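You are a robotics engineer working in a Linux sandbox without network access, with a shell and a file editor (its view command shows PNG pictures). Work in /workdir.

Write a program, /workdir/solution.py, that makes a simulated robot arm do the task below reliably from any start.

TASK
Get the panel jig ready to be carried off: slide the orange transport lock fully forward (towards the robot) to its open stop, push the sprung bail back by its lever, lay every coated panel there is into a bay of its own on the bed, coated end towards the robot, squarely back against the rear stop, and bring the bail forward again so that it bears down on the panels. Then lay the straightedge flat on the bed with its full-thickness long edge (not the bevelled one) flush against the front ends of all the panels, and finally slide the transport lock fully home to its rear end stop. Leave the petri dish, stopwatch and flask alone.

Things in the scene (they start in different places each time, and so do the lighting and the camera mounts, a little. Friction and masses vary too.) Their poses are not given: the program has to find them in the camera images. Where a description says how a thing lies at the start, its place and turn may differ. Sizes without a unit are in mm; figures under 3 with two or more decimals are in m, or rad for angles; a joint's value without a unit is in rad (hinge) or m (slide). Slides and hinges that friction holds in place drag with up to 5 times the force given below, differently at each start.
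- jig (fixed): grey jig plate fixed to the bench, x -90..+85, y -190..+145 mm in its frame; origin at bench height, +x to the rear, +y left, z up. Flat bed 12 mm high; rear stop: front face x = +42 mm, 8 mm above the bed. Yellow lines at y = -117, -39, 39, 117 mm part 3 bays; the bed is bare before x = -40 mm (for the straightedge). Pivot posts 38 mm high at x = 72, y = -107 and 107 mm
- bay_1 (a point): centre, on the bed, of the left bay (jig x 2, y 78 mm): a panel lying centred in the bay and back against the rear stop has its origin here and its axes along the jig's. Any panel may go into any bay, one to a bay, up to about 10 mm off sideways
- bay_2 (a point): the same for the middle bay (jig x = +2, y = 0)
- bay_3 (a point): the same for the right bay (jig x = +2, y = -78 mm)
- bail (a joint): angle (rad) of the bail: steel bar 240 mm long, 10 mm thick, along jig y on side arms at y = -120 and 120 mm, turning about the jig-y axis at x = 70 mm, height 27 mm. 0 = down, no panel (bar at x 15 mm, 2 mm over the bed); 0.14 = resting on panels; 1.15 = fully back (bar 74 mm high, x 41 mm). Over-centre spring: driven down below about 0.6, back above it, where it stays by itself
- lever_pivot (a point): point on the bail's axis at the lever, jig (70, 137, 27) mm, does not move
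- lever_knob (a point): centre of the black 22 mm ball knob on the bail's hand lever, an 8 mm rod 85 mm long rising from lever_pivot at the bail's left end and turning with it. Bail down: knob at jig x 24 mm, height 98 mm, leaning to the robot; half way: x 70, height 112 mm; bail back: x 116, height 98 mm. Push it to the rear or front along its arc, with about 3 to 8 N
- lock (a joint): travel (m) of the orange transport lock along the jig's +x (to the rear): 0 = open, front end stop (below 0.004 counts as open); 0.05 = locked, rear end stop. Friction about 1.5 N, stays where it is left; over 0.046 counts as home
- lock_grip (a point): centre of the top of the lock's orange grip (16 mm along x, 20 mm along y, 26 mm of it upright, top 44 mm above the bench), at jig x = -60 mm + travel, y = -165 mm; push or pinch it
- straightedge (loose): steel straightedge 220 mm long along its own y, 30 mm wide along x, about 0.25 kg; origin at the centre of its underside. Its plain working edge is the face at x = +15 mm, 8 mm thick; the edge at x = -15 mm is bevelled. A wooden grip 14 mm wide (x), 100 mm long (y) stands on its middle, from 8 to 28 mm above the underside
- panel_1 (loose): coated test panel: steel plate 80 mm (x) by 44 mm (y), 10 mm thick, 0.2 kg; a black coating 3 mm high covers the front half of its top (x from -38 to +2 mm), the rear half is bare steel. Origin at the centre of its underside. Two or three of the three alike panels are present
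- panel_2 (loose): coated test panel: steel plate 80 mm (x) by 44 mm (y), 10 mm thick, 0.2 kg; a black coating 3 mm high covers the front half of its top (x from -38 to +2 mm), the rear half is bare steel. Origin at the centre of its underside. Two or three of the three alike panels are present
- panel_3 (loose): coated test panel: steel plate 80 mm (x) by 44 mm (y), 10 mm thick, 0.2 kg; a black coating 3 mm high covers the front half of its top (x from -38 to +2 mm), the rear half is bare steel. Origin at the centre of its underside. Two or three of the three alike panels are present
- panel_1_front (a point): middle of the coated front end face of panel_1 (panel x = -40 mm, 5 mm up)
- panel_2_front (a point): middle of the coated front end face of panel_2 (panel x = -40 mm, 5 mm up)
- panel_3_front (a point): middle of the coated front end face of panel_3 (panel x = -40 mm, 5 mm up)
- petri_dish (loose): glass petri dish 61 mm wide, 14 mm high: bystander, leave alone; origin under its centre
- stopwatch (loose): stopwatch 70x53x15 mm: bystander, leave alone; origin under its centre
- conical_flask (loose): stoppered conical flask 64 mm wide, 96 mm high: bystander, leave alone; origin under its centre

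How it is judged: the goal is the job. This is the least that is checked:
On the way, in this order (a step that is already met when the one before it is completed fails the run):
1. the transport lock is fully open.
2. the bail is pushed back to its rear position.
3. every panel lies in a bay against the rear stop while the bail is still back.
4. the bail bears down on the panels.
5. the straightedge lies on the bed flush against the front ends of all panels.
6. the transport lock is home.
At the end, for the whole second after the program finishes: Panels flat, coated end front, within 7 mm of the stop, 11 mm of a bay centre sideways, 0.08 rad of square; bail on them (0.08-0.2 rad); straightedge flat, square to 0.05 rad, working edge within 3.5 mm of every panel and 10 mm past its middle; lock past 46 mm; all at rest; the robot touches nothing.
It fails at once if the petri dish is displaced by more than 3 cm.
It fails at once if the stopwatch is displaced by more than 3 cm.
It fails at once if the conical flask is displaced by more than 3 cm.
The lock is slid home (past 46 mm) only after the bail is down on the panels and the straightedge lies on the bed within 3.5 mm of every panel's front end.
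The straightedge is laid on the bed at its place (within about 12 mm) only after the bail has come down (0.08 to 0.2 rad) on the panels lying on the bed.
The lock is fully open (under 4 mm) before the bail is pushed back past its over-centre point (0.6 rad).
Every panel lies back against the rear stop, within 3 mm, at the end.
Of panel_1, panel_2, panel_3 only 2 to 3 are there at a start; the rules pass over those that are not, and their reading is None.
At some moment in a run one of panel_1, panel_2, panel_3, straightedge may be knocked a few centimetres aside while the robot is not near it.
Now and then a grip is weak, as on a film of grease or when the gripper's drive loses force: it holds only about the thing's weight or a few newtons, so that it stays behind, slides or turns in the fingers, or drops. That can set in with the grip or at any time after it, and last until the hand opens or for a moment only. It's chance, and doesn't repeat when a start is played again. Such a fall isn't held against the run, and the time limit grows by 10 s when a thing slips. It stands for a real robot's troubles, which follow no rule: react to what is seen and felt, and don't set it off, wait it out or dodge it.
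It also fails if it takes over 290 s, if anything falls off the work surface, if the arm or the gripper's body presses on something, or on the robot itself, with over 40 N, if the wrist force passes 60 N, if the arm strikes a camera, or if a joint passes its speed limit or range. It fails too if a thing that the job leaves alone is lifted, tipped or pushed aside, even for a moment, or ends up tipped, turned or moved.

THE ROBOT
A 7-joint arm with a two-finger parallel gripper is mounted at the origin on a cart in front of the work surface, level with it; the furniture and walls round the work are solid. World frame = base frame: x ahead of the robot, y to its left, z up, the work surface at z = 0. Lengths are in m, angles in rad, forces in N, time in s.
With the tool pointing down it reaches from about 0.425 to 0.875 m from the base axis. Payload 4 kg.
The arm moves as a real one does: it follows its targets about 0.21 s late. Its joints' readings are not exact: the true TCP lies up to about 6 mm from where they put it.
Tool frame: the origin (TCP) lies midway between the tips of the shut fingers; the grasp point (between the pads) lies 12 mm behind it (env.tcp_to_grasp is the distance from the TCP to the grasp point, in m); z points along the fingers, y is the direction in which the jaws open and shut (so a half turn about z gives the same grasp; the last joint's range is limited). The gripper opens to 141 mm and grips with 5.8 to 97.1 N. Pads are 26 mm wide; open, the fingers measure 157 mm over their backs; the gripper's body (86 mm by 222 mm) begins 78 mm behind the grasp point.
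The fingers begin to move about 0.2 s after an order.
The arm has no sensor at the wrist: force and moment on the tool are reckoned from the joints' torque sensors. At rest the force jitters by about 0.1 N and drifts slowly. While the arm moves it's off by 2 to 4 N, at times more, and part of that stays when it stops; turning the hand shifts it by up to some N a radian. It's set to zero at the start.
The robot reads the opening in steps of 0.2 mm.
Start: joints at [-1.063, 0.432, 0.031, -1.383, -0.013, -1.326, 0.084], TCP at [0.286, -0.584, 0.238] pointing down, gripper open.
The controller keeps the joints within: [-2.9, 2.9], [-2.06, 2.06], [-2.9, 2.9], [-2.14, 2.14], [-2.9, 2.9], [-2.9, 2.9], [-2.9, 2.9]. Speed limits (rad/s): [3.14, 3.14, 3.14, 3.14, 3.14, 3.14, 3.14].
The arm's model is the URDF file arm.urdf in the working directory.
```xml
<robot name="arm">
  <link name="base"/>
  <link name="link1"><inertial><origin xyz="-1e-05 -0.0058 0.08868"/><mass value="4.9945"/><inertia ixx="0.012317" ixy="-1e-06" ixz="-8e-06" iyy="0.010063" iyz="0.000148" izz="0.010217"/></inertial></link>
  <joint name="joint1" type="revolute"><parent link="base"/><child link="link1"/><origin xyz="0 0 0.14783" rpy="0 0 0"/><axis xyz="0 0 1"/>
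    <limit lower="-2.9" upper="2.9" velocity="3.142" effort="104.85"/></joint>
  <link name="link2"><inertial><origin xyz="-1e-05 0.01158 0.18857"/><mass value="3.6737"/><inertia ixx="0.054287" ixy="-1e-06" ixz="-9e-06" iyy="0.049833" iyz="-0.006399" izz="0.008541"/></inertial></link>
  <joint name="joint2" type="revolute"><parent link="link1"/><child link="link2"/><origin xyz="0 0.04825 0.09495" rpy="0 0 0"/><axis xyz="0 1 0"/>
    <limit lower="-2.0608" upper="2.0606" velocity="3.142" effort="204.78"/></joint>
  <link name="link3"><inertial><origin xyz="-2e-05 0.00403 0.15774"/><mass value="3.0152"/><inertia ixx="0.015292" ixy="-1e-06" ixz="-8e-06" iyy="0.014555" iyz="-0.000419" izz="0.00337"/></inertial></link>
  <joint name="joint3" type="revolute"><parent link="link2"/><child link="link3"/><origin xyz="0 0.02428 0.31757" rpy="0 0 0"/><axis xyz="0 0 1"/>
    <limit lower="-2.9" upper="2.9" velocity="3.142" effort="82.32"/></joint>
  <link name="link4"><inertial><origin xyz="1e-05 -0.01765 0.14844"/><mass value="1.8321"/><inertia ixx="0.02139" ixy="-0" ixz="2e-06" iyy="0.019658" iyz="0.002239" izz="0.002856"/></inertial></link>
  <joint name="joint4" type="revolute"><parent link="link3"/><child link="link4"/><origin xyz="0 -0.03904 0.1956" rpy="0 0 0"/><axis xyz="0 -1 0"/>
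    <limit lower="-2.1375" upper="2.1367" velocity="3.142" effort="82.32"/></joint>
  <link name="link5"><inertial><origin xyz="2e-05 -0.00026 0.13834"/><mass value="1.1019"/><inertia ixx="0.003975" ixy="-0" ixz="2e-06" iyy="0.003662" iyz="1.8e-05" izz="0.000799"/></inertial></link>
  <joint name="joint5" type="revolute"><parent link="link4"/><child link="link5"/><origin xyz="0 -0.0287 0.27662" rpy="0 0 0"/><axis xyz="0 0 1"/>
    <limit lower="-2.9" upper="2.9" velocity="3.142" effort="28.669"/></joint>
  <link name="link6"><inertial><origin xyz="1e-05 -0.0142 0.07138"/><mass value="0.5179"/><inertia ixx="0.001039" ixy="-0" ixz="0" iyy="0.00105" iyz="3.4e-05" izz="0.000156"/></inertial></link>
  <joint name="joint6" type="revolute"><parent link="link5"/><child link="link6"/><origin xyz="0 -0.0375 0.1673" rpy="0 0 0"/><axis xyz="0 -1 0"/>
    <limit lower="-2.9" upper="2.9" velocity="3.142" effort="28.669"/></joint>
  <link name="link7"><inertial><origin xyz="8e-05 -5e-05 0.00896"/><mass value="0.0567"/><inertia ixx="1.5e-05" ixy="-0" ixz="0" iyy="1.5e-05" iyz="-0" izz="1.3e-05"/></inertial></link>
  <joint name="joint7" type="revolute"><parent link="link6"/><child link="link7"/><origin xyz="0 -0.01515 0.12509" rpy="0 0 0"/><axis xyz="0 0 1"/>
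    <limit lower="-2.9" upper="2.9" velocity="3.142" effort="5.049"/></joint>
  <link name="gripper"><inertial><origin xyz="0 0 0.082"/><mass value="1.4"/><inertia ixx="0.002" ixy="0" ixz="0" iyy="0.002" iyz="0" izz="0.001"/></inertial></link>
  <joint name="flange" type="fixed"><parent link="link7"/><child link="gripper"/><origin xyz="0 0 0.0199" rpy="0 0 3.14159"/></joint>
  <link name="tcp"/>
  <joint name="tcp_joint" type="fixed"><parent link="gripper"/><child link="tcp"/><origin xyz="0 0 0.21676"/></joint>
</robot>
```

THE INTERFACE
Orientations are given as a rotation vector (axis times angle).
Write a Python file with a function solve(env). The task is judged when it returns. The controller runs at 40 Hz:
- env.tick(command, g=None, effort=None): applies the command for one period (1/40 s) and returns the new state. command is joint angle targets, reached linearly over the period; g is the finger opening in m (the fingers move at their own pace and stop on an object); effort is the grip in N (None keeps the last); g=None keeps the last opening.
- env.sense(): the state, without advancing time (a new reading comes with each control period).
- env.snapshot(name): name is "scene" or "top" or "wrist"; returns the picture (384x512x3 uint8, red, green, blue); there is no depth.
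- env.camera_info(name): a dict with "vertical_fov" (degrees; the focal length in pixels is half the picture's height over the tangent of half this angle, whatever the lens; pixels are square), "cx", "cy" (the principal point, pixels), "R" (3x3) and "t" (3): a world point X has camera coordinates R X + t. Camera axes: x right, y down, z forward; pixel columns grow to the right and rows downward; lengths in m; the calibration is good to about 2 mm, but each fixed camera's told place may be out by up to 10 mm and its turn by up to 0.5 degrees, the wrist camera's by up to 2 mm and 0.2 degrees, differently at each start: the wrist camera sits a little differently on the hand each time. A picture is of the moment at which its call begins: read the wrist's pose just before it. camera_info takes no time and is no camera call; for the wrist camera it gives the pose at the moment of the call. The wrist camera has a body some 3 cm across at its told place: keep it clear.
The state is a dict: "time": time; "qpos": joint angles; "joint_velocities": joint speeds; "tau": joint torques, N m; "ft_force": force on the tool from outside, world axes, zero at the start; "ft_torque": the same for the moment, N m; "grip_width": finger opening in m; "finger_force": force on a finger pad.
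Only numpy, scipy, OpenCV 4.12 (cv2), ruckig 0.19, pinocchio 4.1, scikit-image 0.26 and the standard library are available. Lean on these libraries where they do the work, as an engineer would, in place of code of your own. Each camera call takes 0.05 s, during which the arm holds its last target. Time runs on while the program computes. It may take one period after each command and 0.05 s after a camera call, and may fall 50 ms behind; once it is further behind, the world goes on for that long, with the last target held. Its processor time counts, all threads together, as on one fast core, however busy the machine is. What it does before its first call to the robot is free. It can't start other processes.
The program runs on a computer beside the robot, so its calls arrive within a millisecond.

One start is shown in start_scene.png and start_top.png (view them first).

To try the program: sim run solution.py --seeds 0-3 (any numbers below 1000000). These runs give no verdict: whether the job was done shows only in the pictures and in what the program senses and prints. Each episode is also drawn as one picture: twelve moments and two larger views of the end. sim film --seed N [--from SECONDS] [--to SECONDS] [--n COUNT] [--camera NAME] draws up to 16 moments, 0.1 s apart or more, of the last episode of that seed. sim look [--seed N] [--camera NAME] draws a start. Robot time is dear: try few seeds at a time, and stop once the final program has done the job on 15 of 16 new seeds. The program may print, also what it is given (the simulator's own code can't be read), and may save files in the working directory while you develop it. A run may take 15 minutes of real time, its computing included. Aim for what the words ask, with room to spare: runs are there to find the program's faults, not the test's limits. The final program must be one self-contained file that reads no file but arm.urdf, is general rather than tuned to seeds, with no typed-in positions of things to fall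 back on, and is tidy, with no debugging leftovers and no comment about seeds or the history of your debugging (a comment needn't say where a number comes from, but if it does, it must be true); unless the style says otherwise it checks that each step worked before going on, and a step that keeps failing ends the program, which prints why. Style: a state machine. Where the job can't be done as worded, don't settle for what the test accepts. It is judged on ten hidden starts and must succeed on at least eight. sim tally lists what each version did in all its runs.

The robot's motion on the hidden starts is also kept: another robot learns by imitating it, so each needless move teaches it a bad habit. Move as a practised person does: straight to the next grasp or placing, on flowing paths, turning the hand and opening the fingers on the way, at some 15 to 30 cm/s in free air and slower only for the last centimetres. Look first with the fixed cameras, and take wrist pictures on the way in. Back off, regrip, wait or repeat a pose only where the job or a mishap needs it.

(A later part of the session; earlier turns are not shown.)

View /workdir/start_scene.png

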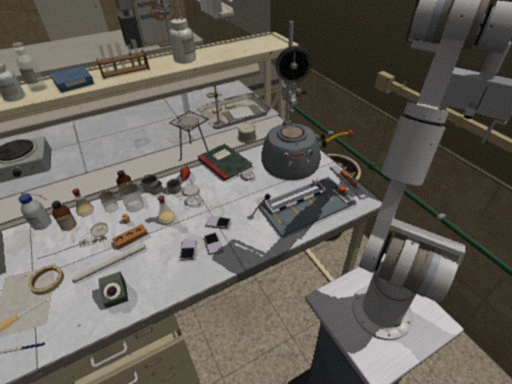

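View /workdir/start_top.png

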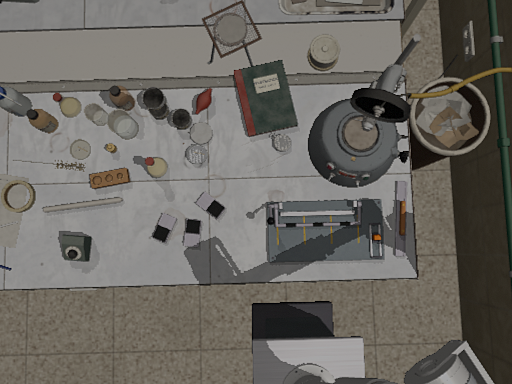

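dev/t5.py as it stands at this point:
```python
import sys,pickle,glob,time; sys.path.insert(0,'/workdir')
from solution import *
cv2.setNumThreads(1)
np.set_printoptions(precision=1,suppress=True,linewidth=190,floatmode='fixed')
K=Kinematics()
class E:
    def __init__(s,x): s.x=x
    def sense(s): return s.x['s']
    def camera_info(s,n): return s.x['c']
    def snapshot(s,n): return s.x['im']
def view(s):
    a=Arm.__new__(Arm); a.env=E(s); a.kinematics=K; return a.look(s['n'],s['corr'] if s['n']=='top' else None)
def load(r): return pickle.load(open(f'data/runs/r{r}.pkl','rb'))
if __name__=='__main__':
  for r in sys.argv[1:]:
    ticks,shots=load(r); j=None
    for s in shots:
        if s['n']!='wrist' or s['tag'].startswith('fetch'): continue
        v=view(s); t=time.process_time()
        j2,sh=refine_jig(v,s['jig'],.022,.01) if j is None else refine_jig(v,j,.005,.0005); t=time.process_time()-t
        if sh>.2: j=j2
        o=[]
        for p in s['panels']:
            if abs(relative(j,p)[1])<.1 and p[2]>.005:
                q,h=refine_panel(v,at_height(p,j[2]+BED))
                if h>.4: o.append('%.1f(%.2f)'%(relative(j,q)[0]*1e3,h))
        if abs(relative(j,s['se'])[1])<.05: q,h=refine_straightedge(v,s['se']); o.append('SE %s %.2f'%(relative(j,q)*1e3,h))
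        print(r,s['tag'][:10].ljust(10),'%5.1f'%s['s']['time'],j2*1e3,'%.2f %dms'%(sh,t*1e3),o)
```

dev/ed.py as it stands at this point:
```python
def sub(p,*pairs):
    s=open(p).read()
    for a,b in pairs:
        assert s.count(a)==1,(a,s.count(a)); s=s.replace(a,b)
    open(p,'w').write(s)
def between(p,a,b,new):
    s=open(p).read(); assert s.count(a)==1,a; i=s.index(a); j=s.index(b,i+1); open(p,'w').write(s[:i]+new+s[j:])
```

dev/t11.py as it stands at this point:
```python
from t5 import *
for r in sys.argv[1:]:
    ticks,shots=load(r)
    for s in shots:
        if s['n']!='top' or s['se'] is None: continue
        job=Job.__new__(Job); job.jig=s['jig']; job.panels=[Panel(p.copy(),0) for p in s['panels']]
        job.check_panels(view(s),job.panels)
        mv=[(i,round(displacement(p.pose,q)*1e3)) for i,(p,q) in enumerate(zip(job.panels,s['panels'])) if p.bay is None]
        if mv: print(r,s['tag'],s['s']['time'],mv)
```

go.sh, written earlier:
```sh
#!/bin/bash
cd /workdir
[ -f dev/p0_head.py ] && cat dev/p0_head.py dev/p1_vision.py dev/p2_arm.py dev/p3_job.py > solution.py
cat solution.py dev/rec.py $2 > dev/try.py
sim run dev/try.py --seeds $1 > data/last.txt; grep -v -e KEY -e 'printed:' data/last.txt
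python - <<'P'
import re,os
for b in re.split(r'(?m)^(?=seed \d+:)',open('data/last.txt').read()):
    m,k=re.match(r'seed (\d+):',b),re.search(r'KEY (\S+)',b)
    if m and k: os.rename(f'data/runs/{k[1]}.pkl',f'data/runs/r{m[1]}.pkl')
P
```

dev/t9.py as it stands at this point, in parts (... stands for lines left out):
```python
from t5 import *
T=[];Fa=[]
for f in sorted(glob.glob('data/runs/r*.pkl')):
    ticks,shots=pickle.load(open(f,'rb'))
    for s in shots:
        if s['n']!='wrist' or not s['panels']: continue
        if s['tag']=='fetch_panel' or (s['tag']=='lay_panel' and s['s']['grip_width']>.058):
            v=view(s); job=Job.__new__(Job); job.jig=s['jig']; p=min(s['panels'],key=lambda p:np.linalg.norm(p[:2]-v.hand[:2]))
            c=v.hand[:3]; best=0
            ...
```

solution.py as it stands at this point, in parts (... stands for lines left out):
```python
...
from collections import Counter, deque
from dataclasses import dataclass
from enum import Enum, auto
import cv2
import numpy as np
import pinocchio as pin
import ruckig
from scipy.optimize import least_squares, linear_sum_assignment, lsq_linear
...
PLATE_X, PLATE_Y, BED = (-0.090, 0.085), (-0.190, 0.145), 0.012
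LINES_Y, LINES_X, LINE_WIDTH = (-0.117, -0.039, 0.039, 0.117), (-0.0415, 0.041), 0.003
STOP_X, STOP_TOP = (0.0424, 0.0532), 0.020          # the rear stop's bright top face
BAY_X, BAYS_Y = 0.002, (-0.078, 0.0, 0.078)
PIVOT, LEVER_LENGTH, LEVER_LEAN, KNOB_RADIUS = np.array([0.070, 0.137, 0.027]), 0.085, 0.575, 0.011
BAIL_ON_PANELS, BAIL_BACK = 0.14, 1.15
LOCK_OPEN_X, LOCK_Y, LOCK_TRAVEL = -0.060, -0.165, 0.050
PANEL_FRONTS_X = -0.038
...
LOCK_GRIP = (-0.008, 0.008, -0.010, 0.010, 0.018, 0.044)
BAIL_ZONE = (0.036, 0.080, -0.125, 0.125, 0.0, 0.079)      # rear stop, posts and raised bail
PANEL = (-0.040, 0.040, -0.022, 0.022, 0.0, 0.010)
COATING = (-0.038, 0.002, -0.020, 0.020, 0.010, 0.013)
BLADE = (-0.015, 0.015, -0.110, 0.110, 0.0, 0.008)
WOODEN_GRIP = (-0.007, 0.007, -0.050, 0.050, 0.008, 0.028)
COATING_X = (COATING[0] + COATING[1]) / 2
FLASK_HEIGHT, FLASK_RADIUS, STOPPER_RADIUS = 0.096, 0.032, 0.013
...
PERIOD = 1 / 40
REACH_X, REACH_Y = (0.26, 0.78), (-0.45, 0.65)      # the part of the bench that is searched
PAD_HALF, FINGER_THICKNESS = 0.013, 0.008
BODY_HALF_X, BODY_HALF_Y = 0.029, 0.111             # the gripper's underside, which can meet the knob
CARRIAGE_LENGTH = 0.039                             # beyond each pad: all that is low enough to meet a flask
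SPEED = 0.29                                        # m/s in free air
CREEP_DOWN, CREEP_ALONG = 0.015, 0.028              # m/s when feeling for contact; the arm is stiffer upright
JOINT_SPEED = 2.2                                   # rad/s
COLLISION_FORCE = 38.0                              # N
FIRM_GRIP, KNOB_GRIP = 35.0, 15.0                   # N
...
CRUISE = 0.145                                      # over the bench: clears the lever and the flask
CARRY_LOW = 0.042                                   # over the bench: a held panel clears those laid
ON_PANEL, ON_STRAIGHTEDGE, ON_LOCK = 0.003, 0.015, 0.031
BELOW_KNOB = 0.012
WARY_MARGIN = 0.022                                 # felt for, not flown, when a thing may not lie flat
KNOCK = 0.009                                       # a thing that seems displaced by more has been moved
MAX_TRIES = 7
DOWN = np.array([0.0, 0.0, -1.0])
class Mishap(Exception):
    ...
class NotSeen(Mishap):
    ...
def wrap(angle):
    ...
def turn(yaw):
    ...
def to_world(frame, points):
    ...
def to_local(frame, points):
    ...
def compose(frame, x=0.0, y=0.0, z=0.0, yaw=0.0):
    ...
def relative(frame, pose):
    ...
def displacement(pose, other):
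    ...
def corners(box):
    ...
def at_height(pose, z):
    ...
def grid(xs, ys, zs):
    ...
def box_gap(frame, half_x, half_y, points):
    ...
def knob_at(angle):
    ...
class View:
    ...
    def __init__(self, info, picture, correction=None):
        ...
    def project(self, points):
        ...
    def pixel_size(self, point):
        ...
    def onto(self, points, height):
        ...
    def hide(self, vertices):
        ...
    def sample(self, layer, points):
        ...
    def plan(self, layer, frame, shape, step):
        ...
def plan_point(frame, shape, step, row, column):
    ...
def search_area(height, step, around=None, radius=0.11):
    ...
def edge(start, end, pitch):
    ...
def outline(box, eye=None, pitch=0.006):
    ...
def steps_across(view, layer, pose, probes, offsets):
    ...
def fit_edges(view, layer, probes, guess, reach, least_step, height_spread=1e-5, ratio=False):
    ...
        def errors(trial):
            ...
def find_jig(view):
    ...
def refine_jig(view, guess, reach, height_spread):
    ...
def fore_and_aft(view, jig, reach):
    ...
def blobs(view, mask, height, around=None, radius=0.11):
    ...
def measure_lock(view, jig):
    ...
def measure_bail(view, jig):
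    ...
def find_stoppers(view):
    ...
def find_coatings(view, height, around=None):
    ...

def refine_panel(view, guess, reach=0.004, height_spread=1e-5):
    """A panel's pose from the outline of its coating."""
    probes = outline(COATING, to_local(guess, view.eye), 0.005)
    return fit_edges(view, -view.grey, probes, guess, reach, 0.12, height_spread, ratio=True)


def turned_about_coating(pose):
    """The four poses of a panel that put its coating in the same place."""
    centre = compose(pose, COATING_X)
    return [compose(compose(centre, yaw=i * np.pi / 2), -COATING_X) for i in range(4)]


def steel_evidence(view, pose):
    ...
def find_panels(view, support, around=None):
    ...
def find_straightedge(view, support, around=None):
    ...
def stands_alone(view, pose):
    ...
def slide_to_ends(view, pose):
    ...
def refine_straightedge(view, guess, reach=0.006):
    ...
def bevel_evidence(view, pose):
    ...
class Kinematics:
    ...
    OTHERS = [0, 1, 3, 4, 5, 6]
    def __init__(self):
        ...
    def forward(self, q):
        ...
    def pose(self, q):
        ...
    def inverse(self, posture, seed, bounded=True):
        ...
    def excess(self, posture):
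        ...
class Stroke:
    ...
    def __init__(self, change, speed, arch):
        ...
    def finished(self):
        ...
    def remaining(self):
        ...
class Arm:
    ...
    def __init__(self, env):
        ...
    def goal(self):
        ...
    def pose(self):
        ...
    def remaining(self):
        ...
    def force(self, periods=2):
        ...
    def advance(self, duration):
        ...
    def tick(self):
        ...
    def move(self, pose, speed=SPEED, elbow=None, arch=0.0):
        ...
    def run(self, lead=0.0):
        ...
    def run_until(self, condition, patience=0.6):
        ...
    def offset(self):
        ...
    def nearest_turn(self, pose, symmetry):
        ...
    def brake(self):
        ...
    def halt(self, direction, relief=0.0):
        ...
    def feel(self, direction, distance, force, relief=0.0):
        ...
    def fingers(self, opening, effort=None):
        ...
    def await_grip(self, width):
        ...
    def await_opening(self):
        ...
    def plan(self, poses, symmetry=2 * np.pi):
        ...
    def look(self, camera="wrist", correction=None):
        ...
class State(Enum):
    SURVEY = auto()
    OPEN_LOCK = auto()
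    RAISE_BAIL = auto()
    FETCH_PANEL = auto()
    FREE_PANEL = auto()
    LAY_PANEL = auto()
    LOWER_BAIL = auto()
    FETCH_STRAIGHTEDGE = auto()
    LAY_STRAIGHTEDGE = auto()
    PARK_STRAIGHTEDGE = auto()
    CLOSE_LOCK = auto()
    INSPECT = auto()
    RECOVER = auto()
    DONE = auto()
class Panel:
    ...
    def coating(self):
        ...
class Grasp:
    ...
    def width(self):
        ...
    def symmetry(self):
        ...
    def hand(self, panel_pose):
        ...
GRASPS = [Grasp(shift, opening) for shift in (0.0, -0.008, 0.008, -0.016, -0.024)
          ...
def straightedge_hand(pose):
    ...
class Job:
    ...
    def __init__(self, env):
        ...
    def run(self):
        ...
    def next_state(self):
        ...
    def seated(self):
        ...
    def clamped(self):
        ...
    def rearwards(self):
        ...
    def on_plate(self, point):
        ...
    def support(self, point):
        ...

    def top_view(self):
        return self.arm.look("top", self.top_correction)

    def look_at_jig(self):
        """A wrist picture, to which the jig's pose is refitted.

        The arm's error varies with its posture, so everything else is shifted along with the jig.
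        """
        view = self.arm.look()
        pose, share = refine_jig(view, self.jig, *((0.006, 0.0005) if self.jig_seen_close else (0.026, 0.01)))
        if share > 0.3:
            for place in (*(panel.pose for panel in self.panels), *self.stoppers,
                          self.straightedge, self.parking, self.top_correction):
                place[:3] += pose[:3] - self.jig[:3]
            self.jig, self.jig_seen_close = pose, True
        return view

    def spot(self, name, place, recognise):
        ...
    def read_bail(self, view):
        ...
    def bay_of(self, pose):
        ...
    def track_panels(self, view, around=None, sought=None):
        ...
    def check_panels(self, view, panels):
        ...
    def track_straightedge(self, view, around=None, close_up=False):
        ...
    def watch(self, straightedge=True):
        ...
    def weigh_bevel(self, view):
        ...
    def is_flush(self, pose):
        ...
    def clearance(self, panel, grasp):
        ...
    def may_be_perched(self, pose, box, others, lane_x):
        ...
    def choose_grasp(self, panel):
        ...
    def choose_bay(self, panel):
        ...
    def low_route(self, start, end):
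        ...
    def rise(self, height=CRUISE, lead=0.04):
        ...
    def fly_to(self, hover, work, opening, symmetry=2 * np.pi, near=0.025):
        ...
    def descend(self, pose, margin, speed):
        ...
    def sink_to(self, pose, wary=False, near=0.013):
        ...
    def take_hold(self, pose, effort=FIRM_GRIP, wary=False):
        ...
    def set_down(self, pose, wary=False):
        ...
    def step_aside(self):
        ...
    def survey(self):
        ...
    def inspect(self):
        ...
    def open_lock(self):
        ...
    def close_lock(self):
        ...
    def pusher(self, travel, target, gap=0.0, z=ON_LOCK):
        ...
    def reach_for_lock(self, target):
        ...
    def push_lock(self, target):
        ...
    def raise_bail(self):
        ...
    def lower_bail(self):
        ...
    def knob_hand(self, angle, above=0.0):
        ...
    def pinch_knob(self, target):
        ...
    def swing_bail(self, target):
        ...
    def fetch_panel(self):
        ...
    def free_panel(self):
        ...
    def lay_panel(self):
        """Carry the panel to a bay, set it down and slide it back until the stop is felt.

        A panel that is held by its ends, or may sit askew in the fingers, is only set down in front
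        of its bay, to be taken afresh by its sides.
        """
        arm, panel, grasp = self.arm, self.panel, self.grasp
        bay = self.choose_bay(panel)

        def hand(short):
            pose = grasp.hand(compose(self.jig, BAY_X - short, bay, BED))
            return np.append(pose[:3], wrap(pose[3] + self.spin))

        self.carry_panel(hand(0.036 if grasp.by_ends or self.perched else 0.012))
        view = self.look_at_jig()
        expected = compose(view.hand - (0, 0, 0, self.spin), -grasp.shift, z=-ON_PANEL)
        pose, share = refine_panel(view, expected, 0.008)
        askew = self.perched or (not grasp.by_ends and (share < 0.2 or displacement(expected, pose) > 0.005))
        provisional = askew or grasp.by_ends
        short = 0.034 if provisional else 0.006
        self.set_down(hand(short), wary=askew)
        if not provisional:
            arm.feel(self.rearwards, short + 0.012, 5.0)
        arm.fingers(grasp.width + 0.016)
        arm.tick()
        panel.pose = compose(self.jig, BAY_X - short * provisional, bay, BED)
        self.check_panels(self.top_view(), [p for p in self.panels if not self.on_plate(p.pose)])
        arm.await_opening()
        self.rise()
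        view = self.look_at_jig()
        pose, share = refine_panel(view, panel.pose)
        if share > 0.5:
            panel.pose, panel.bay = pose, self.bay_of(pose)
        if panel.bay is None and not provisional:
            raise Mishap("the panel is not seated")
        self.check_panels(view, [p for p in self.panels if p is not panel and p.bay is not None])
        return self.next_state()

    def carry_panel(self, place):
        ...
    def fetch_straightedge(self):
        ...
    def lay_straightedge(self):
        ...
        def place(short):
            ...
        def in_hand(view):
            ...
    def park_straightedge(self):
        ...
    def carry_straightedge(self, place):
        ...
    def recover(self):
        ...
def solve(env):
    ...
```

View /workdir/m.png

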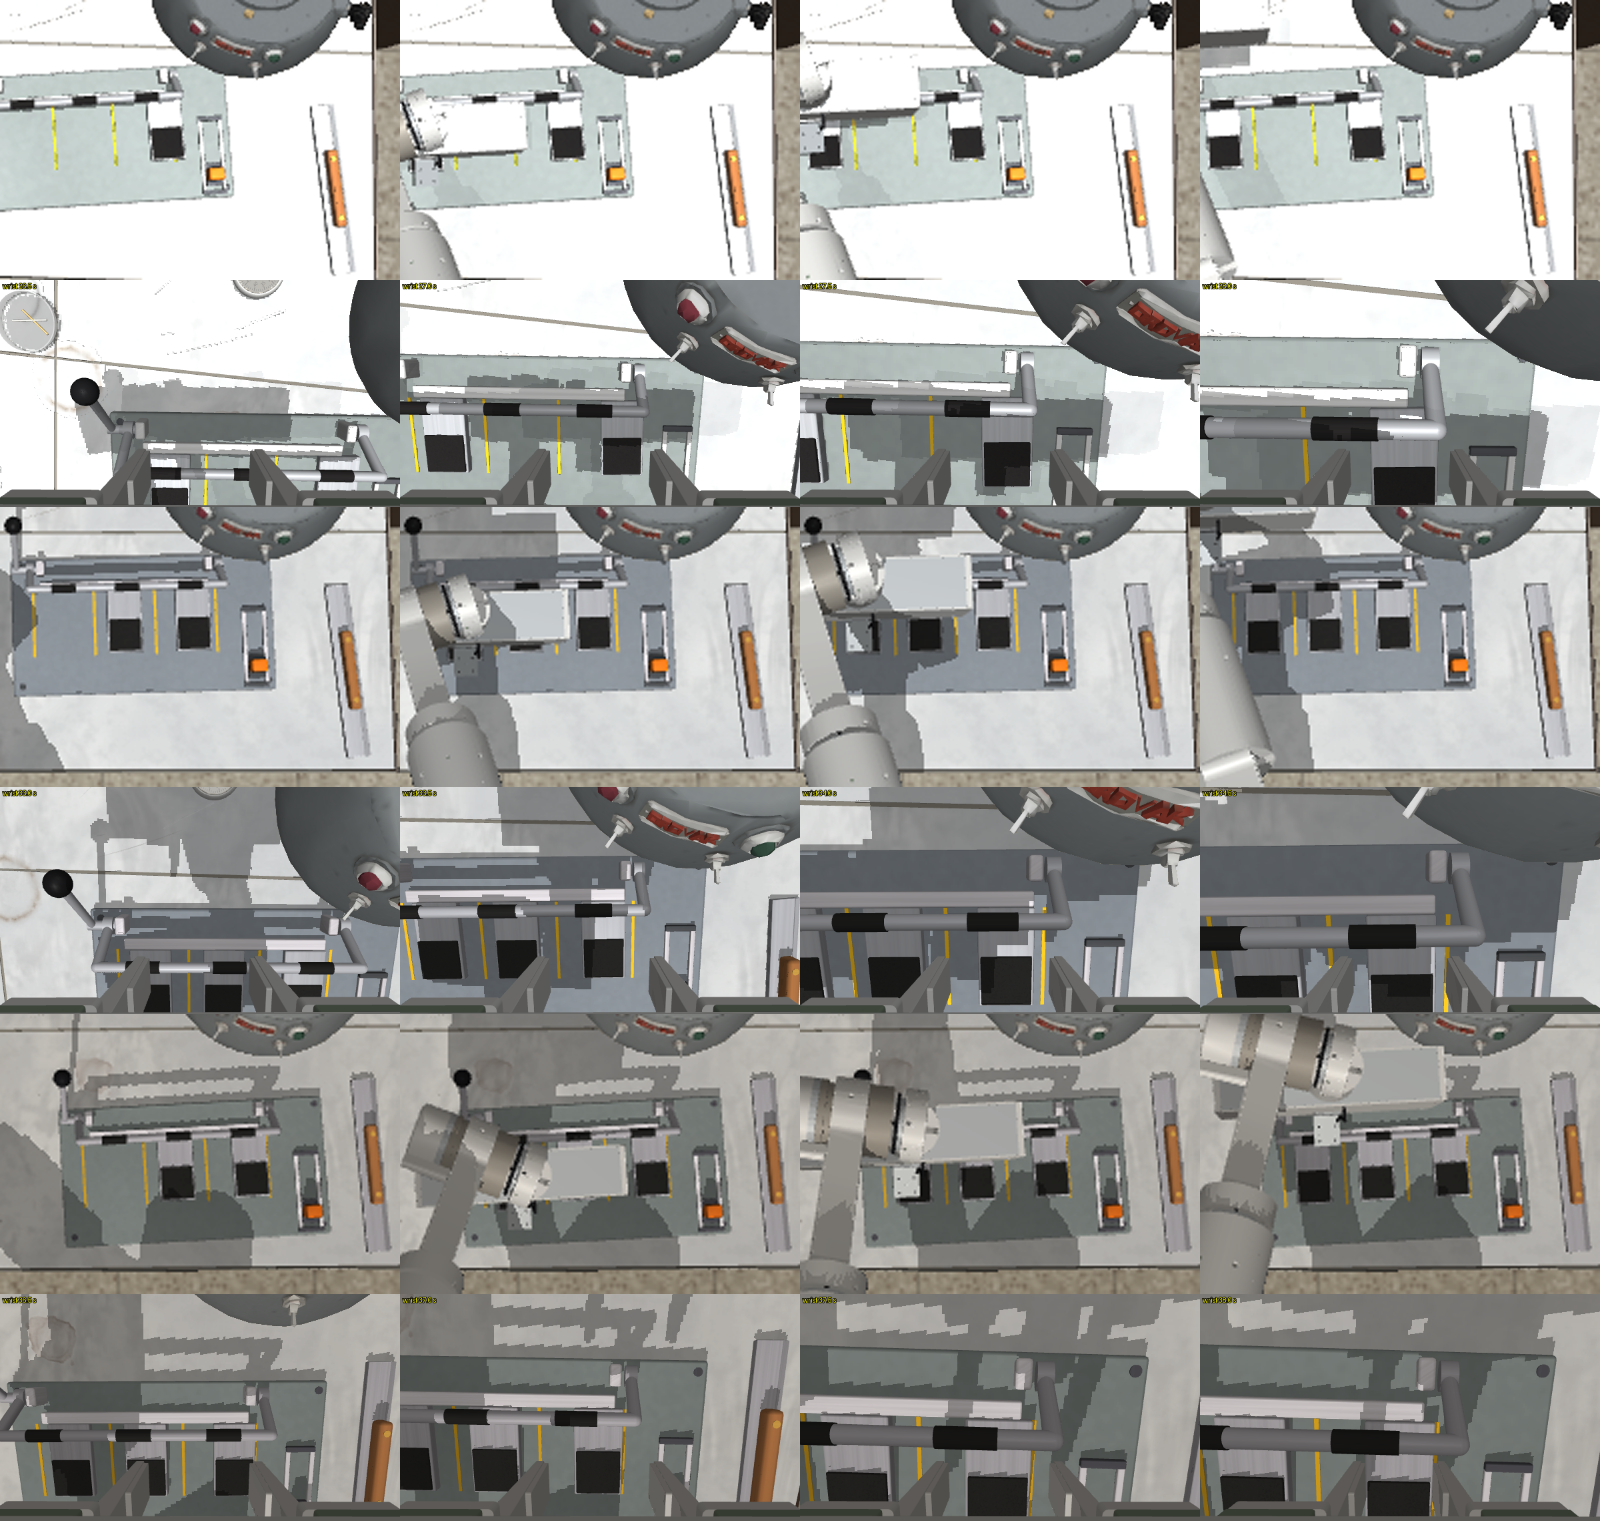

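```bash
cd /workdir && dev/go.sh 200 | cut -c1-400; cat > dev/t17.py <<'E'
from t5 import *
D=[]
for r in sys.argv[1:]:
    ticks,shots=load(r); o=[]
    for s in shots:
        if s['n']=='wrist' and s['tag']=='lay_panel' and s['s']['grip_width']<.046:
            v=view(s); e=compose(v.hand,0,z=-ON_PANEL); p,sh=refine_panel(v,e,.008); o.append('%.2f%s'%(sh,relative(e,p)[[0,1,3]]*1e3))
        if s['n']=='top' and s['se'] is not None and s['tag']!='end':
            v=view(s)
            for p in s['panels']:
                if abs(relative(s['jig'],p)[0]-.002)<.003 and abs(relative(s['jig'],p)[1])<.09 and np.isfinite(v.sample(v.grey,to_world(p,outline(COATING)[:,:3]))).all():
                    q,h=refine_panel(v,p,.006)
                    if h>.55: D.append(displacement(p,q)*1e3)
    print(r,*o)
print(len(D),np.sort(D)[-15:])
E
python dev/t17.py 200 100 101 102 103 104 105 106 107 108 109 35 27 20 14
```

```text
seed 200: ran (41.2 s, 0.2 s of it while the program computed)
  peaks (forces smoothed over 0.04 s; joint_speed as a share of its limit): {'wrist_N': 27.6, 'joint_speed': 0.71}
    sur@0 opeloc@0 [-38.4 -163.8 30.3] raibai@5 fetpan@9 laypan@12 [-4.0 -77.7 15.6] [2.5 -77.9 15.6] fetpan@17 laypan@20 [-3.7 78.2 16.1] [4.1 78.7 16.1] lowbai@25 fetstr@28 bev-0.11 laystr@31 [-59.2 0.3 29.6] [-53.6 -1.1 29.7] cloloc@35 [-31.0 -165.8 30.1] ins@40
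    end 39.7 jig [ 0.4774 -0.0338 -0.003  -0.0652] bail 0.14 elbow -0.45
    panels [[-0.5, -81.1, 12.0, -46.6], [2.2, 80.2, 12.0, -10.7]] edge [-52.7   0.9  12.   -6. ]
seed 200 drawn, picture: /workdir/pics/film_121_200.png
1 run
200 0.44[0.1 0.0 3.7] 0.44[ 0.1 -0.0 -4.1]
100 0.44[-2.3  0.0 -2.0] 0.44[-2.4  0.0 -7.2]
101 0.44[-1.3 -0.0 -0.4] 0.44[-0.3 -0.0  0.8]
102 0.44[-0.4  0.0 -1.8] 0.44[-0.9  0.0 -7.1] 0.44[ 0.2 -0.0 -1.3]
103 0.44[-0.5  0.0 -1.3] 0.44[-0.2  0.0 -1.2] 0.44[-0.7  0.0 -0.8]
104 0.44[-0.7 -0.0 -0.4] 0.44[-0.8  0.0 -0.4] 0.44[-0.3  0.0 -0.3]
105 0.44[-0.2 -0.0  0.6] 0.38[-0.3 -0.0  3.8] 0.44[ 0.2 -0.0 -8.7]
106 0.44[-0.7 -0.0  0.3] 0.44[ 0.2  0.0 15.1] 0.38[0.2 0.0 1.0]
107 0.44[-0.9  0.0 -0.9] 0.44[-0.8  0.0 -0.0] 0.25[-0.5  7.4 21.0]
108 0.44[-0.9  0.0 -4.1] 0.44[-0.8 -0.0  4.4]
109 0.44[ 1.2 -0.0  1.6] 0.44[-0.9  0.0  1.2] 0.44[-0.9  0.0 -1.3]
35 0.44[-0.4  0.0 -8.4] 0.44[-0.8 -0.0  0.9] 0.44[-1.3 -0.0  3.6]
27 0.44[0.2 0.0 1.7] 0.44[-0.4  0.0 -3.1] 0.44[-0.9 -0.0  5.7]
20 0.44[  0.3  -0.0 -10.9] 0.44[-0.8 -0.0 -0.2]
14 0.44[-0.5 -0.0 17.6] 0.44[-0.4 -0.0  5.2]
169 [3.3 3.3 3.3 3.4 3.4 3.4 3.6 3.9 3.9 3.9 5.6 6.9 7.1 7.9 8.4]
```

```bash
cd /workdir && python dev/t5.py 200 | cut -c1-170; python - <<'E'
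import sys; sys.path.insert(0,'dev')
from t5 import *
t,sh=load(200); ims=[]
for s in sh:
    if s['n']=='wrist' and s['tag'] in('lay_panel','lay_straightedge'):
        v=view(s); im=cv2.resize(s['im'][...,::-1],None,fx=1.3,fy=1.3)
        ps=[compose(v.hand,0,z=-ON_PANEL)] if s['s']['grip_width']<.046 and s['tag']=='lay_panel' else [compose(s['jig'],BAY_X,y,BED) for y in(-.078,.078)]
        for p in ps:
            q,h=refine_panel(v,p); print(s['s']['time'],relative(s['jig'],q)*1e3,h)
            if h>.2: cv2.polylines(im,[((v.project(to_world(q,corners(COATING)))+.5)*1.3).round().astype(np.int32)],True,(0,255,0))
        ims.append(im[:390])
cv2.imwrite('m.png',np.vstack([np.hstack(ims[i:i+3]) for i in (0,3)]))
E
```

View /workdir/m.png

```text
200 open_lock    2.1 [478.4 -32.0  -2.7 -78.1] 0.79 52ms []
200 raise_bail   6.3 [481.5 -34.0  -2.6 -73.9] 0.78 38ms []
200 raise_bail   8.8 [481.5 -34.0  -2.6 -73.9] 0.00 11ms []
200 lay_panel   14.1 [ 480.9  -37.8   -2.5 -122.6] 0.32 65ms []
200 lay_panel   16.6 [479.2 -34.0  -0.6 -74.3] 0.80 47ms ['0.6(0.91)']
200 lay_panel   22.1 [480.4 -34.7  -0.7 -76.6] 0.17 68ms []
200 lay_panel   24.6 [480.9 -34.9  -0.4 -74.2] 0.80 65ms ['0.9(0.50)', '1.4(0.95)']
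200 lower_bail  25.4 [485.2 -35.0  -0.6 -60.9] 0.23 48ms []
200 lower_bail  27.9 [481.5 -35.4  -1.1 -72.2] 0.75 69ms []
200 lay_straig  32.9 [480.6 -33.7  -2.1 -83.7] 0.62 69ms ['0.8(0.47)']
200 lay_straig  35.3 [481.0 -35.0  -0.3 -74.3] 0.90 54ms ['2.2(0.94)', 'SE [-52.4   0.6  10.3  -3.2] 0.55']
200 close_lock  36.5 [477.2 -33.8  -3.0 -65.1] 0.76 66ms ['2.2(0.59)', 'SE [-54.9   0.9  14.7   2.0] 0.54']
200 inspect     39.5 [478.5 -33.8  -0.6 -77.3] 0.75 70ms ['2.0(0.88)', 'SE [-55.9   2.5   9.7   2.5] 0.61']
200 end         39.8 [478.5 -33.9  -1.7 -77.2] 0.75 60ms ['2.1(0.94)', 'SE [-55.4   1.6  10.7   2.6] 0.58']
14.1 [-16.8 -35.0  41.2 355.2] 0.4375
16.575 [  1.7 -76.9  12.0  12.6] 1.0
16.575 [ 2.0 78.0 12.0  0.0] 0.0
22.075 [-10.8 131.3  40.7 293.3] 0.4375
24.575 [  2.5 -82.4  12.0 -25.9] 0.5625
24.575 [ 3.1 79.4 12.0 -2.0] 1.0
32.925 [ -0.5 -79.8  12.0 -48.9] 0.4375
32.925 [ 2.0 78.0 12.0  0.0] 0.0
35.275 [  2.9 -81.9  12.0  16.1] 0.75
35.275 [ 2.0 78.0 12.0  0.0] 0.0
```

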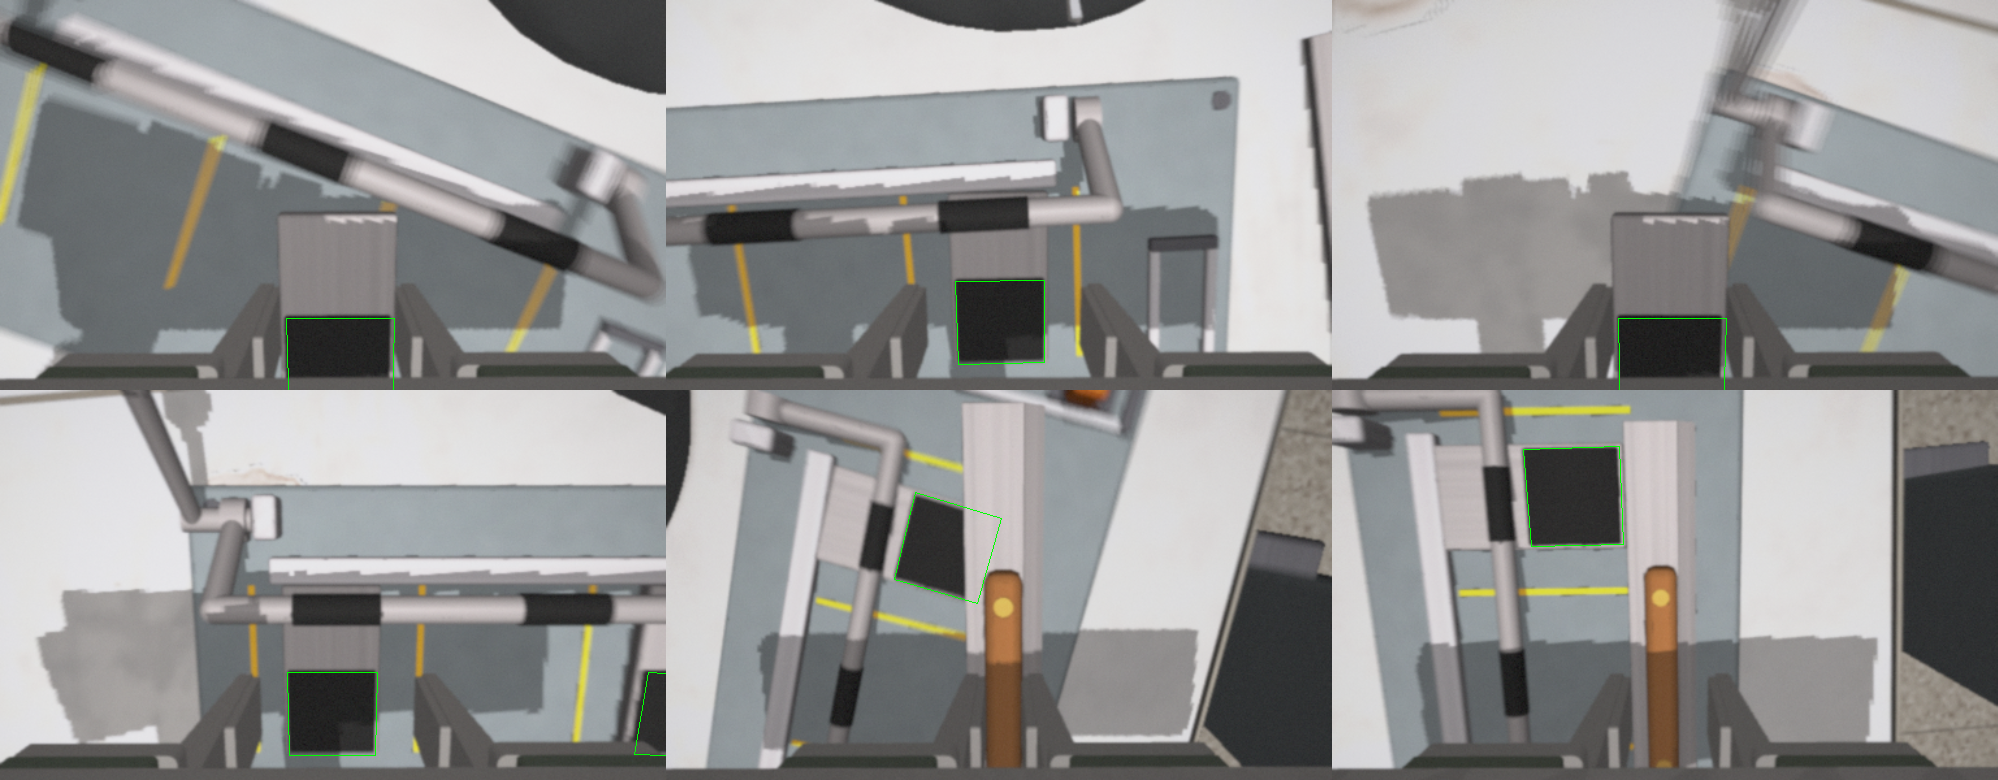

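```bash
cd /workdir && cat > dev/t18.py <<'E'
from t5 import *
for r in sys.argv[1:]:
    ticks,shots=load(r); w=[s for s in shots if s['n']=='wrist']
    T=[pin.SE3(np.array(s['c']['R']),np.array(s['c']['t']))*K.forward(s['s']['qpos']) for s in w]
    print(r,np.array([np.linalg.norm(t.translation-T[-1].translation)*1e3 for t in T]))
E
python dev/t18.py 200 100 101 102 103 104 105 106 107 108 109
```

```text
200 [0.0 0.0 0.0 0.0 0.0 0.0 0.0 0.0 0.0 0.0 0.0 0.0 0.0 0.0 0.0 0.0 0.0]
100 [0.0 0.0 0.0 0.0 0.0 0.0 0.0 0.0 0.0 0.0 0.0 0.0 0.0 0.0 0.0 0.0 0.0 0.0]
101 [0.0 0.0 0.0 0.0 0.0 0.0 0.0 0.0 0.0 0.0 0.0 0.0 0.0 0.0 0.0 0.0 0.0]
102 [0.0 0.0 0.0 0.0 0.0 0.0 0.0 0.0 0.0 0.0 0.0 0.0 0.0 0.0 0.0 0.0 0.0 0.0 0.0 0.0]
103 [0.0 0.0 0.0 0.0 0.0 0.0 0.0 0.0 0.0 0.0 0.0 0.0 0.0 0.0 0.0 0.0 0.0 0.0 0.0 0.0 0.0 0.0 0.0 0.0 0.0]
104 [0.0 0.0 0.0 0.0 0.0 0.0 0.0 0.0 0.0 0.0 0.0 0.0 0.0 0.0 0.0 0.0 0.0 0.0 0.0 0.0 0.0]
105 [0.0 0.0 0.0 0.0 0.0 0.0 0.0 0.0 0.0 0.0 0.0 0.0 0.0 0.0 0.0 0.0 0.0 0.0 0.0 0.0 0.0 0.0 0.0 0.0 0.0 0.0]
106 [0.0 0.0 0.0 0.0 0.0 0.0 0.0 0.0 0.0 0.0 0.0 0.0 0.0 0.0 0.0 0.0 0.0 0.0 0.0 0.0 0.0]
107 [0.0 0.0 0.0 0.0 0.0 0.0 0.0 0.0 0.0 0.0 0.0 0.0 0.0 0.0 0.0 0.0 0.0 0.0 0.0 0.0]
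108 [0.0 0.0 0.0 0.0 0.0 0.0 0.0 0.0 0.0 0.0 0.0 0.0 0.0 0.0 0.0 0.0 0.0]
109 [0.0 0.0 0.0 0.0 0.0 0.0 0.0 0.0 0.0 0.0 0.0 0.0 0.0 0.0 0.0 0.0 0.0 0.0 0.0 0.0]
```

```bash
cd /workdir && python - <<'E'
import sys; sys.path.insert(0,'dev')
from t5 import *
ims=[]
for r,i in((107,2),(200,1),(106,2),(105,1)):
    t,sh=load(r)
    s=[s for s in sh if s['n']=='wrist' and s['tag']=='lay_panel' and s['s']['grip_width']<.046][i]
    v=view(s); im=s['im'][...,::-1].copy(); im[v.clear<1]=(im[v.clear<1]*.7+(0,0,40)).astype('uint8'); im=cv2.resize(im,None,fx=4,fy=4)
    for sft in (0,.008,-.008):
        e=compose(v.hand,sft,z=-ON_PANEL); q,h=refine_panel(v,e,.008); print(r,sft,relative(e,q)*1e3,h)
    e=compose(v.hand,0,z=-ON_PANEL); q,h=refine_panel(v,e,.008)
    for p,c in((e,(255,0,0)),(q,(0,255,0))): cv2.polylines(im,[((v.project(to_world(p,corners(COATING)))+.5)*4).round().astype(np.int32)],True,c)
    ims.append(im[600:1250,700:1400])
cv2.imwrite('m.png',np.vstack([np.hstack(ims[i:i+2]) for i in (0,2)]))
E
```

View /workdir/m.png

```text
107 0 [-0.5  7.4 -0.0 21.0] 0.25
107 0.008 [0.0 0.0 0.0 0.0] 0.0
107 -0.008 [ 7.1  0.5 -0.0 -0.8] 0.4375
200 0 [ 0.1 -0.0 -0.0 -4.1] 0.4375
200 0.008 [-7.9  0.7  0.0 -3.9] 0.375
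200 -0.008 [ 8.1 -0.7 -0.0 -3.9] 0.4375
106 0 [0.2 0.0 0.0 1.0] 0.375
106 0.008 [-7.7  0.9  0.0  3.3] 0.4375
106 -0.008 [ 8.3 -1.0 -0.0  4.6] 0.4375
105 0 [-0.3 -0.0  0.0  3.8] 0.375
105 0.008 [ 6.3  1.5 -0.0  4.8] 0.4375
105 -0.008 [ 7.6 -0.8 -0.0  4.6] 0.4375
```

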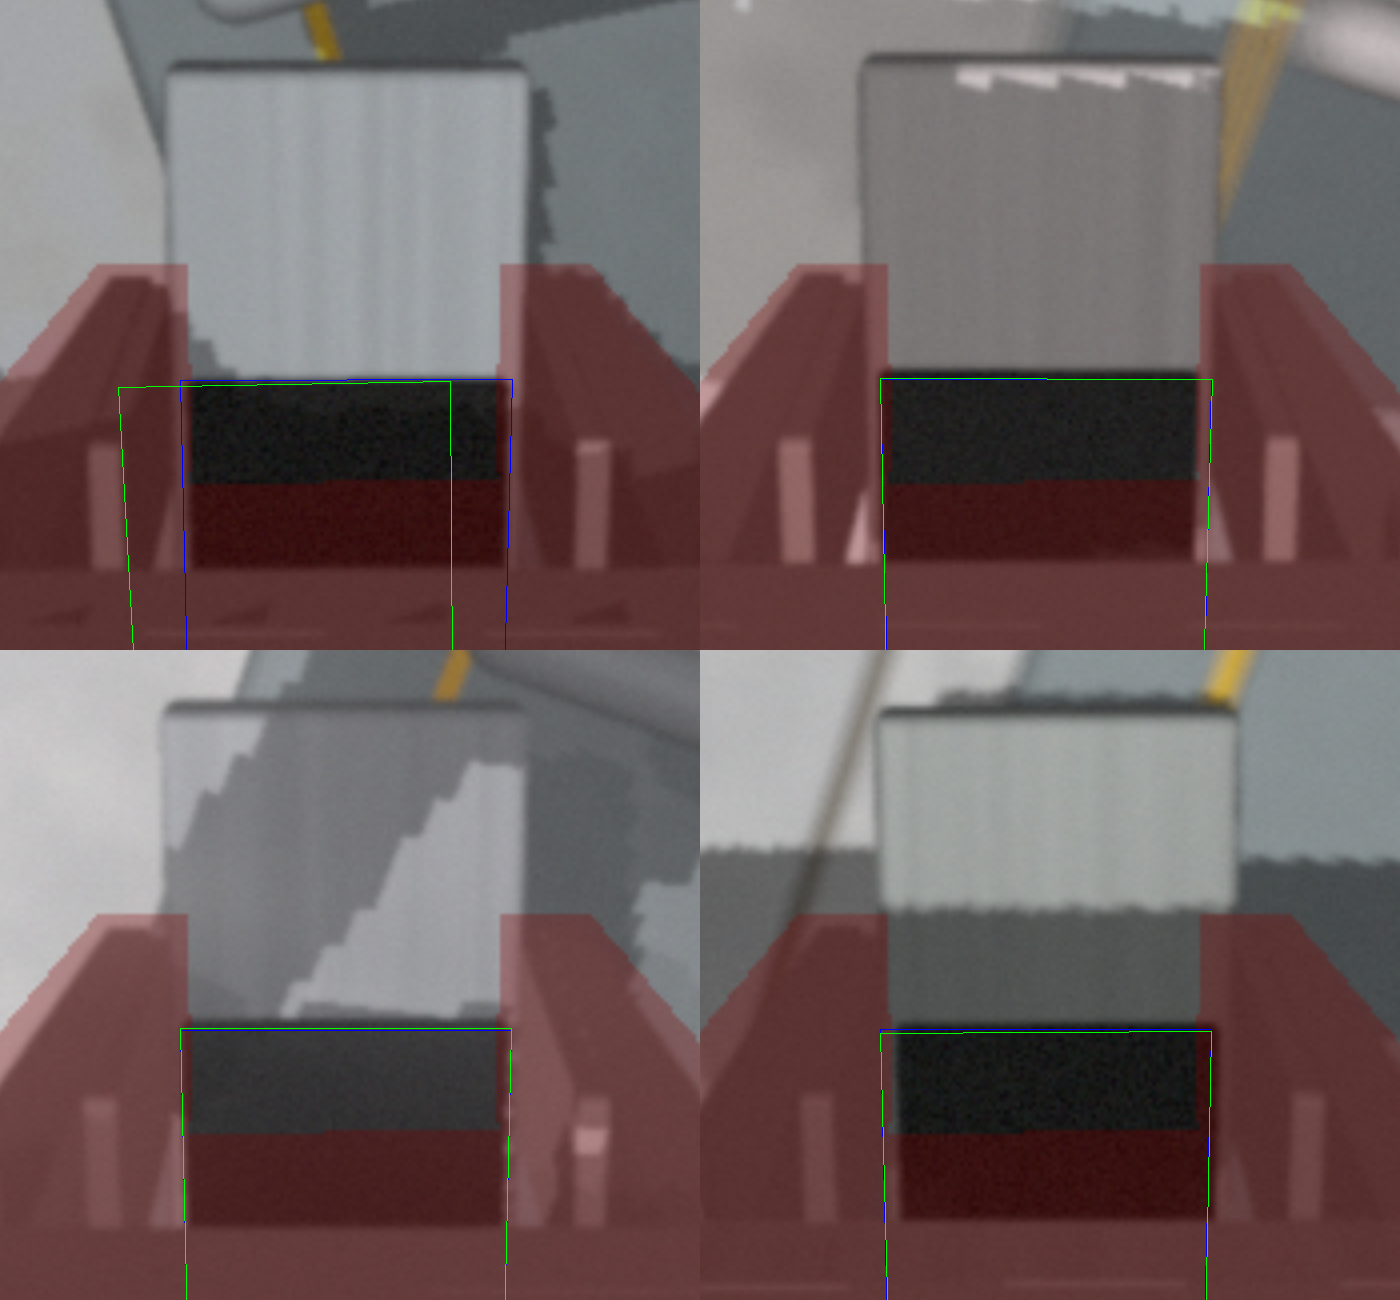

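```bash
cd /workdir && python - <<'E'
import sys; sys.path.insert(0,'dev')
from ed import *
P='solution.py'
sub(P,
("def turned_about_coating(pose):",'''def sits_true(view, pose):
    """Whether a held panel has this pose, going by its coating's rear edge: the fingers hide the others."""
    probes = edge((COATING[1], -0.012, COATING[5]), (COATING[1], 0.012, COATING[5]), 0.004)
    steps = steps_across(view, view.dark, pose, probes, np.linspace(-0.004, 0.004, 17))[0]
    return np.median(np.nan_to_num(steps), axis=0).max() > 0.15


def turned_about_coating(pose):'''),
("""        pose, share = refine_panel(view, expected, 0.008)
        askew = self.perched or (not grasp.by_ends and (share < 0.2 or displacement(expected, pose) > 0.005))
""","""        askew = self.perched or not (grasp.by_ends or sits_true(view, expected))
"""),
("[p for p in self.panels if not self.on_plate(p.pose)])\n        arm.await_opening()","[p for p in self.panels if p is not panel])\n        arm.await_opening()"),
("""        The arm's error varies with its posture, so everything else is shifted along with the jig.
""","""        The arm's error varies with its posture, so everything else is shifted along with the jig.
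        A partial fit that would turn the jig is put down to motion blur.
"""),
("""        if share > 0.3:
            for place in""","""        doubtful = self.jig_seen_close and abs(pose[3] - self.jig[3]) > 0.006
        if share > (0.72 if doubtful else 0.3):
            for place in"""),
)
E
cat > dev/t19.py <<'E'
from t5 import *
import glob
for f in sorted(glob.glob('data/runs/r*.pkl')):
    ticks,shots=pickle.load(open(f,'rb')); o=[]
    for s in shots:
        if s['n']=='wrist' and s['tag']=='lay_panel' and s['s']['grip_width']<.046:
            v=view(s); probes = edge((COATING[1], -0.012, COATING[5]), (COATING[1], 0.012, COATING[5]), 0.004)
            m=[np.median(np.nan_to_num(steps_across(v,v.dark,compose(v.hand,d,z=-ON_PANEL),probes,np.linspace(-.004,.004,17))[0]),axis=0).max() for d in(0,.008,-.008)]
            o.append('%.2f(%.2f)'%(m[0],max(m[1:])))
        if s['n']=='wrist' and s['tag']=='lay_straightedge' and s['s']['grip_width']<.016:
            v=view(s); e=compose(v.hand,z=-ON_STRAIGHTEDGE,yaw=-np.pi/2); p,h=refine_straightedge(v,e); o.append('SE%.2f/%.1f'%(h,displacement(e,p)*1e3))
    print(f[10:-4],*o)
E
python dev/t19.py; python dev/t11.py 200 100 101 102 103 104 105 106 107 108 109
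```

```text
r0 0.63(0.03) 0.62(0.03) 0.63(0.02) SE0.39/0.8
r1 0.52(0.05) 0.51(0.26) SE0.61/1.4
r10 0.64(0.02) 0.64(0.02) 0.65(0.02) SE0.39/0.9 SE0.39/1.1
r100 0.61(0.09) 0.61(0.07) SE0.30/1.1
r101 0.76(0.03) 0.77(0.02) SE0.48/0.2
r102 0.79(0.16) 0.78(0.20) 0.82(0.16) SE0.57/1.2
r103 0.53(0.02) 0.51(0.02) 0.52(0.02) SE0.22/0.5
r104 0.41(0.08) 0.42(0.02) 0.41(0.03) SE0.43/0.7
r105 0.68(0.03) 0.66(0.03) SE0.39/1.3 0.64(0.03) SE0.39/1.4
r106 0.36(0.03) 0.39(0.08) 0.45(0.02) SE0.39/0.5
r107 0.89(0.18) 0.97(0.11) 0.87(0.10) SE0.39/1.6
r108 0.49(0.02) 0.50(0.02) SE0.39/0.7
r109 0.81(0.05) 0.82(0.03) 0.79(0.03) SE0.39/2.4
r11 0.90(0.02) 0.86(0.03) SE0.39/0.6 SE0.52/1.4
r12 0.88(0.03) 0.86(0.02) 0.84(0.01) 0.85(0.01) 0.79(0.03) SE0.39/1.2 SE0.39/0.6
r14 0.48(0.01) 0.48(0.03) SE0.26/0.4
r2 0.96(0.03) 0.69(0.04) 0.69(0.02) 0.72(0.05) SE0.35/1.1 SE0.43/0.6
r20 0.50(0.01) 0.53(0.01) SE0.35/0.2
r200 0.74(0.02) 0.75(0.02) SE0.39/1.0
r27 0.72(0.28) 0.71(0.25) 0.69(0.03) SE0.39/1.7
r3 0.58(0.03) 0.57(0.02) SE0.43/0.6
r35 0.70(0.02) 0.76(0.02) 0.71(0.03) SE0.39/0.5
r4 0.59(0.04) 0.57(0.02) 0.56(0.03) SE0.35/0.7
r5 0.81(0.03) 0.74(0.02) 0.78(0.04) SE0.35/0.9
r6 0.77(0.17) 0.85(0.15) 0.77(0.18) 0.79(0.18) 0.74(0.19) SE0.65/1.3 SE0.39/1.0
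r8 0.78(0.04) 0.75(0.02) 0.72(0.04) 0.73(0.02) SE0.65/1.0 SE0.39/1.2
103 fetch_straightedge 30.4667 [(1, 35)]
105 lay_straightedge 31.1 [(1, 45)]
```

```bash
cd /workdir && sed -i 's/axis=0).max() > 0.15$/axis=0).max() > 0.25/' solution.py && grep -n "max() > 0.25" solution.py; dev/go.sh 200,204 | cut -c1-500; python dev/t10.py 200 | cut -c1-80
```

```text
406:    return np.median(np.nan_to_num(steps), axis=0).max() > 0.25
seed 200: ran (41.1 s, 0.25 s of it while the program computed)
  peaks (forces smoothed over 0.04 s; joint_speed as a share of its limit): {'wrist_N': 25.19, 'joint_speed': 0.71}
    sur@0 opeloc@0 [-38.2 -163.8 30.3] raibai@5 fetpan@9 laypan@12 [-2.9 -77.7 15.7] [-1.3 -77.8 15.7] fetpan@16 laypan@20 [-3.8 78.2 16.1] [2.8 78.9 16.1] lowbai@24 fetstr@28 bev-0.12 laystr@31 [-59.2 0.3 28.1] [-53.4 -0.7 28.2] cloloc@35 [-30.9 -166.1 30.2] ins@39
    end 39.5 jig [ 0.4774 -0.0339 -0.003  -0.066 ] bail 0.14 elbow -0.45
    panels [[0.7, -76.7, 12.0, -3.3], [2.1, 80.3, 12.0, -8.3]] edge [-53.3  -0.1  12.   15.1]
seed 204: ran (51.59 s, 0.27 s of it while the program computed)
  peaks (forces smoothed over 0.04 s; joint_speed as a share of its limit): {'wrist_N': 23.34, 'joint_speed': 0.69}
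    sur@0 opeloc@0 [-37.6 -164.4 31.4] raibai@5 fetpan@9 laypan@11 [-3.7 -78.5 15.9] [1.4 -78.4 15.9] fetpan@15 laypan@18 [-3.5 -0.5 15.9] [1.3 0.1 15.9] fetpan@22 laypan@25 [-3.3 78.7 15.8] [1.4 79.3 15.8] fetpan@30 laypan@32 [-4.0 -78.4 15.5] [2.9 -78.6 15.5] lowbai@35 fetstr@38 bev0.12 laystr@42 [-58.8 0.0 27.7] [-51.1 -0.7 27.8] cloloc@46 [-29.4 -165.3 30.9] ins@50
    end 50.1 jig [ 0.4976  0.0173 -0.0028  0.0264] bail 0.14 elbow -0.30
    panels [[1.5, -77.9, 12.0, 10.1], [1.5, 0.9, 12.0, 2.4], [1.2, 80.0, 12.0, 11.4]] edge [-52.6  -0.9  12.   -2.1]
seed 200 drawn, picture: /workdir/pics/film_123_200.png
seed 204 drawn, picture: /workdir/pics/film_123_204.png
2 run
200 open_lock    2.1 [ -22.2 -187.8  184.1] d [  0.7   7.9  -2.6 -18.6] 0.79 |  
200 raise_bail   6.3 [ 19.2 113.9 138.3] d [ 3.3 -1.6  0.1  8.5] 0.79 |   3.5   
200 raise_bail   8.8 [113.7 138.6  98.8] d [0.0 0.0 0.0 0.0] 0.00 |     -     - 
200 lay_panel   14.1 [-16.9 -34.7  44.2] d [-0.5 -1.3 -0.1 21.6] 0.35 |     -   
200 lay_panel   16.4 [ -4.4 -79.6  57.1] d [-2.4 -0.3  2.0 -3.2] 0.80 |     -  -
200 lay_panel   21.9 [-11.1 131.9  43.7] d [  0.0   0.0   0.0 -19.6] 0.15 |     
200 lay_panel   24.4 [ 0.4 75.9 57.5] d [ 1.8 -0.7  0.1 -0.5] 0.80 |     -   1.5
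200 lower_bail  25.2 [ 94.1 125.9 144.8] d [ 4.3  0.2 -0.2 14.2] 0.23 |     -   
200 lower_bail  27.7 [ 30.6 135.4 101.9] d [ 0.8 -0.5 -0.6  2.3] 0.75 |     -  -
200 lay_straig  32.7 [-58.3 -31.6  74.1] d [ -0.2   1.2  -1.3 -12.1] 0.60 |     
200 lay_straig  35.1 [-56.0  -2.4  61.7] d [ 0.2 -0.1  0.2  0.0] 0.90 |   0.8   
200 close_lock  36.4 [ -83.9 -146.6  105.1] d [-3.8  0.9 -2.7  8.5] 0.76 |     -
```

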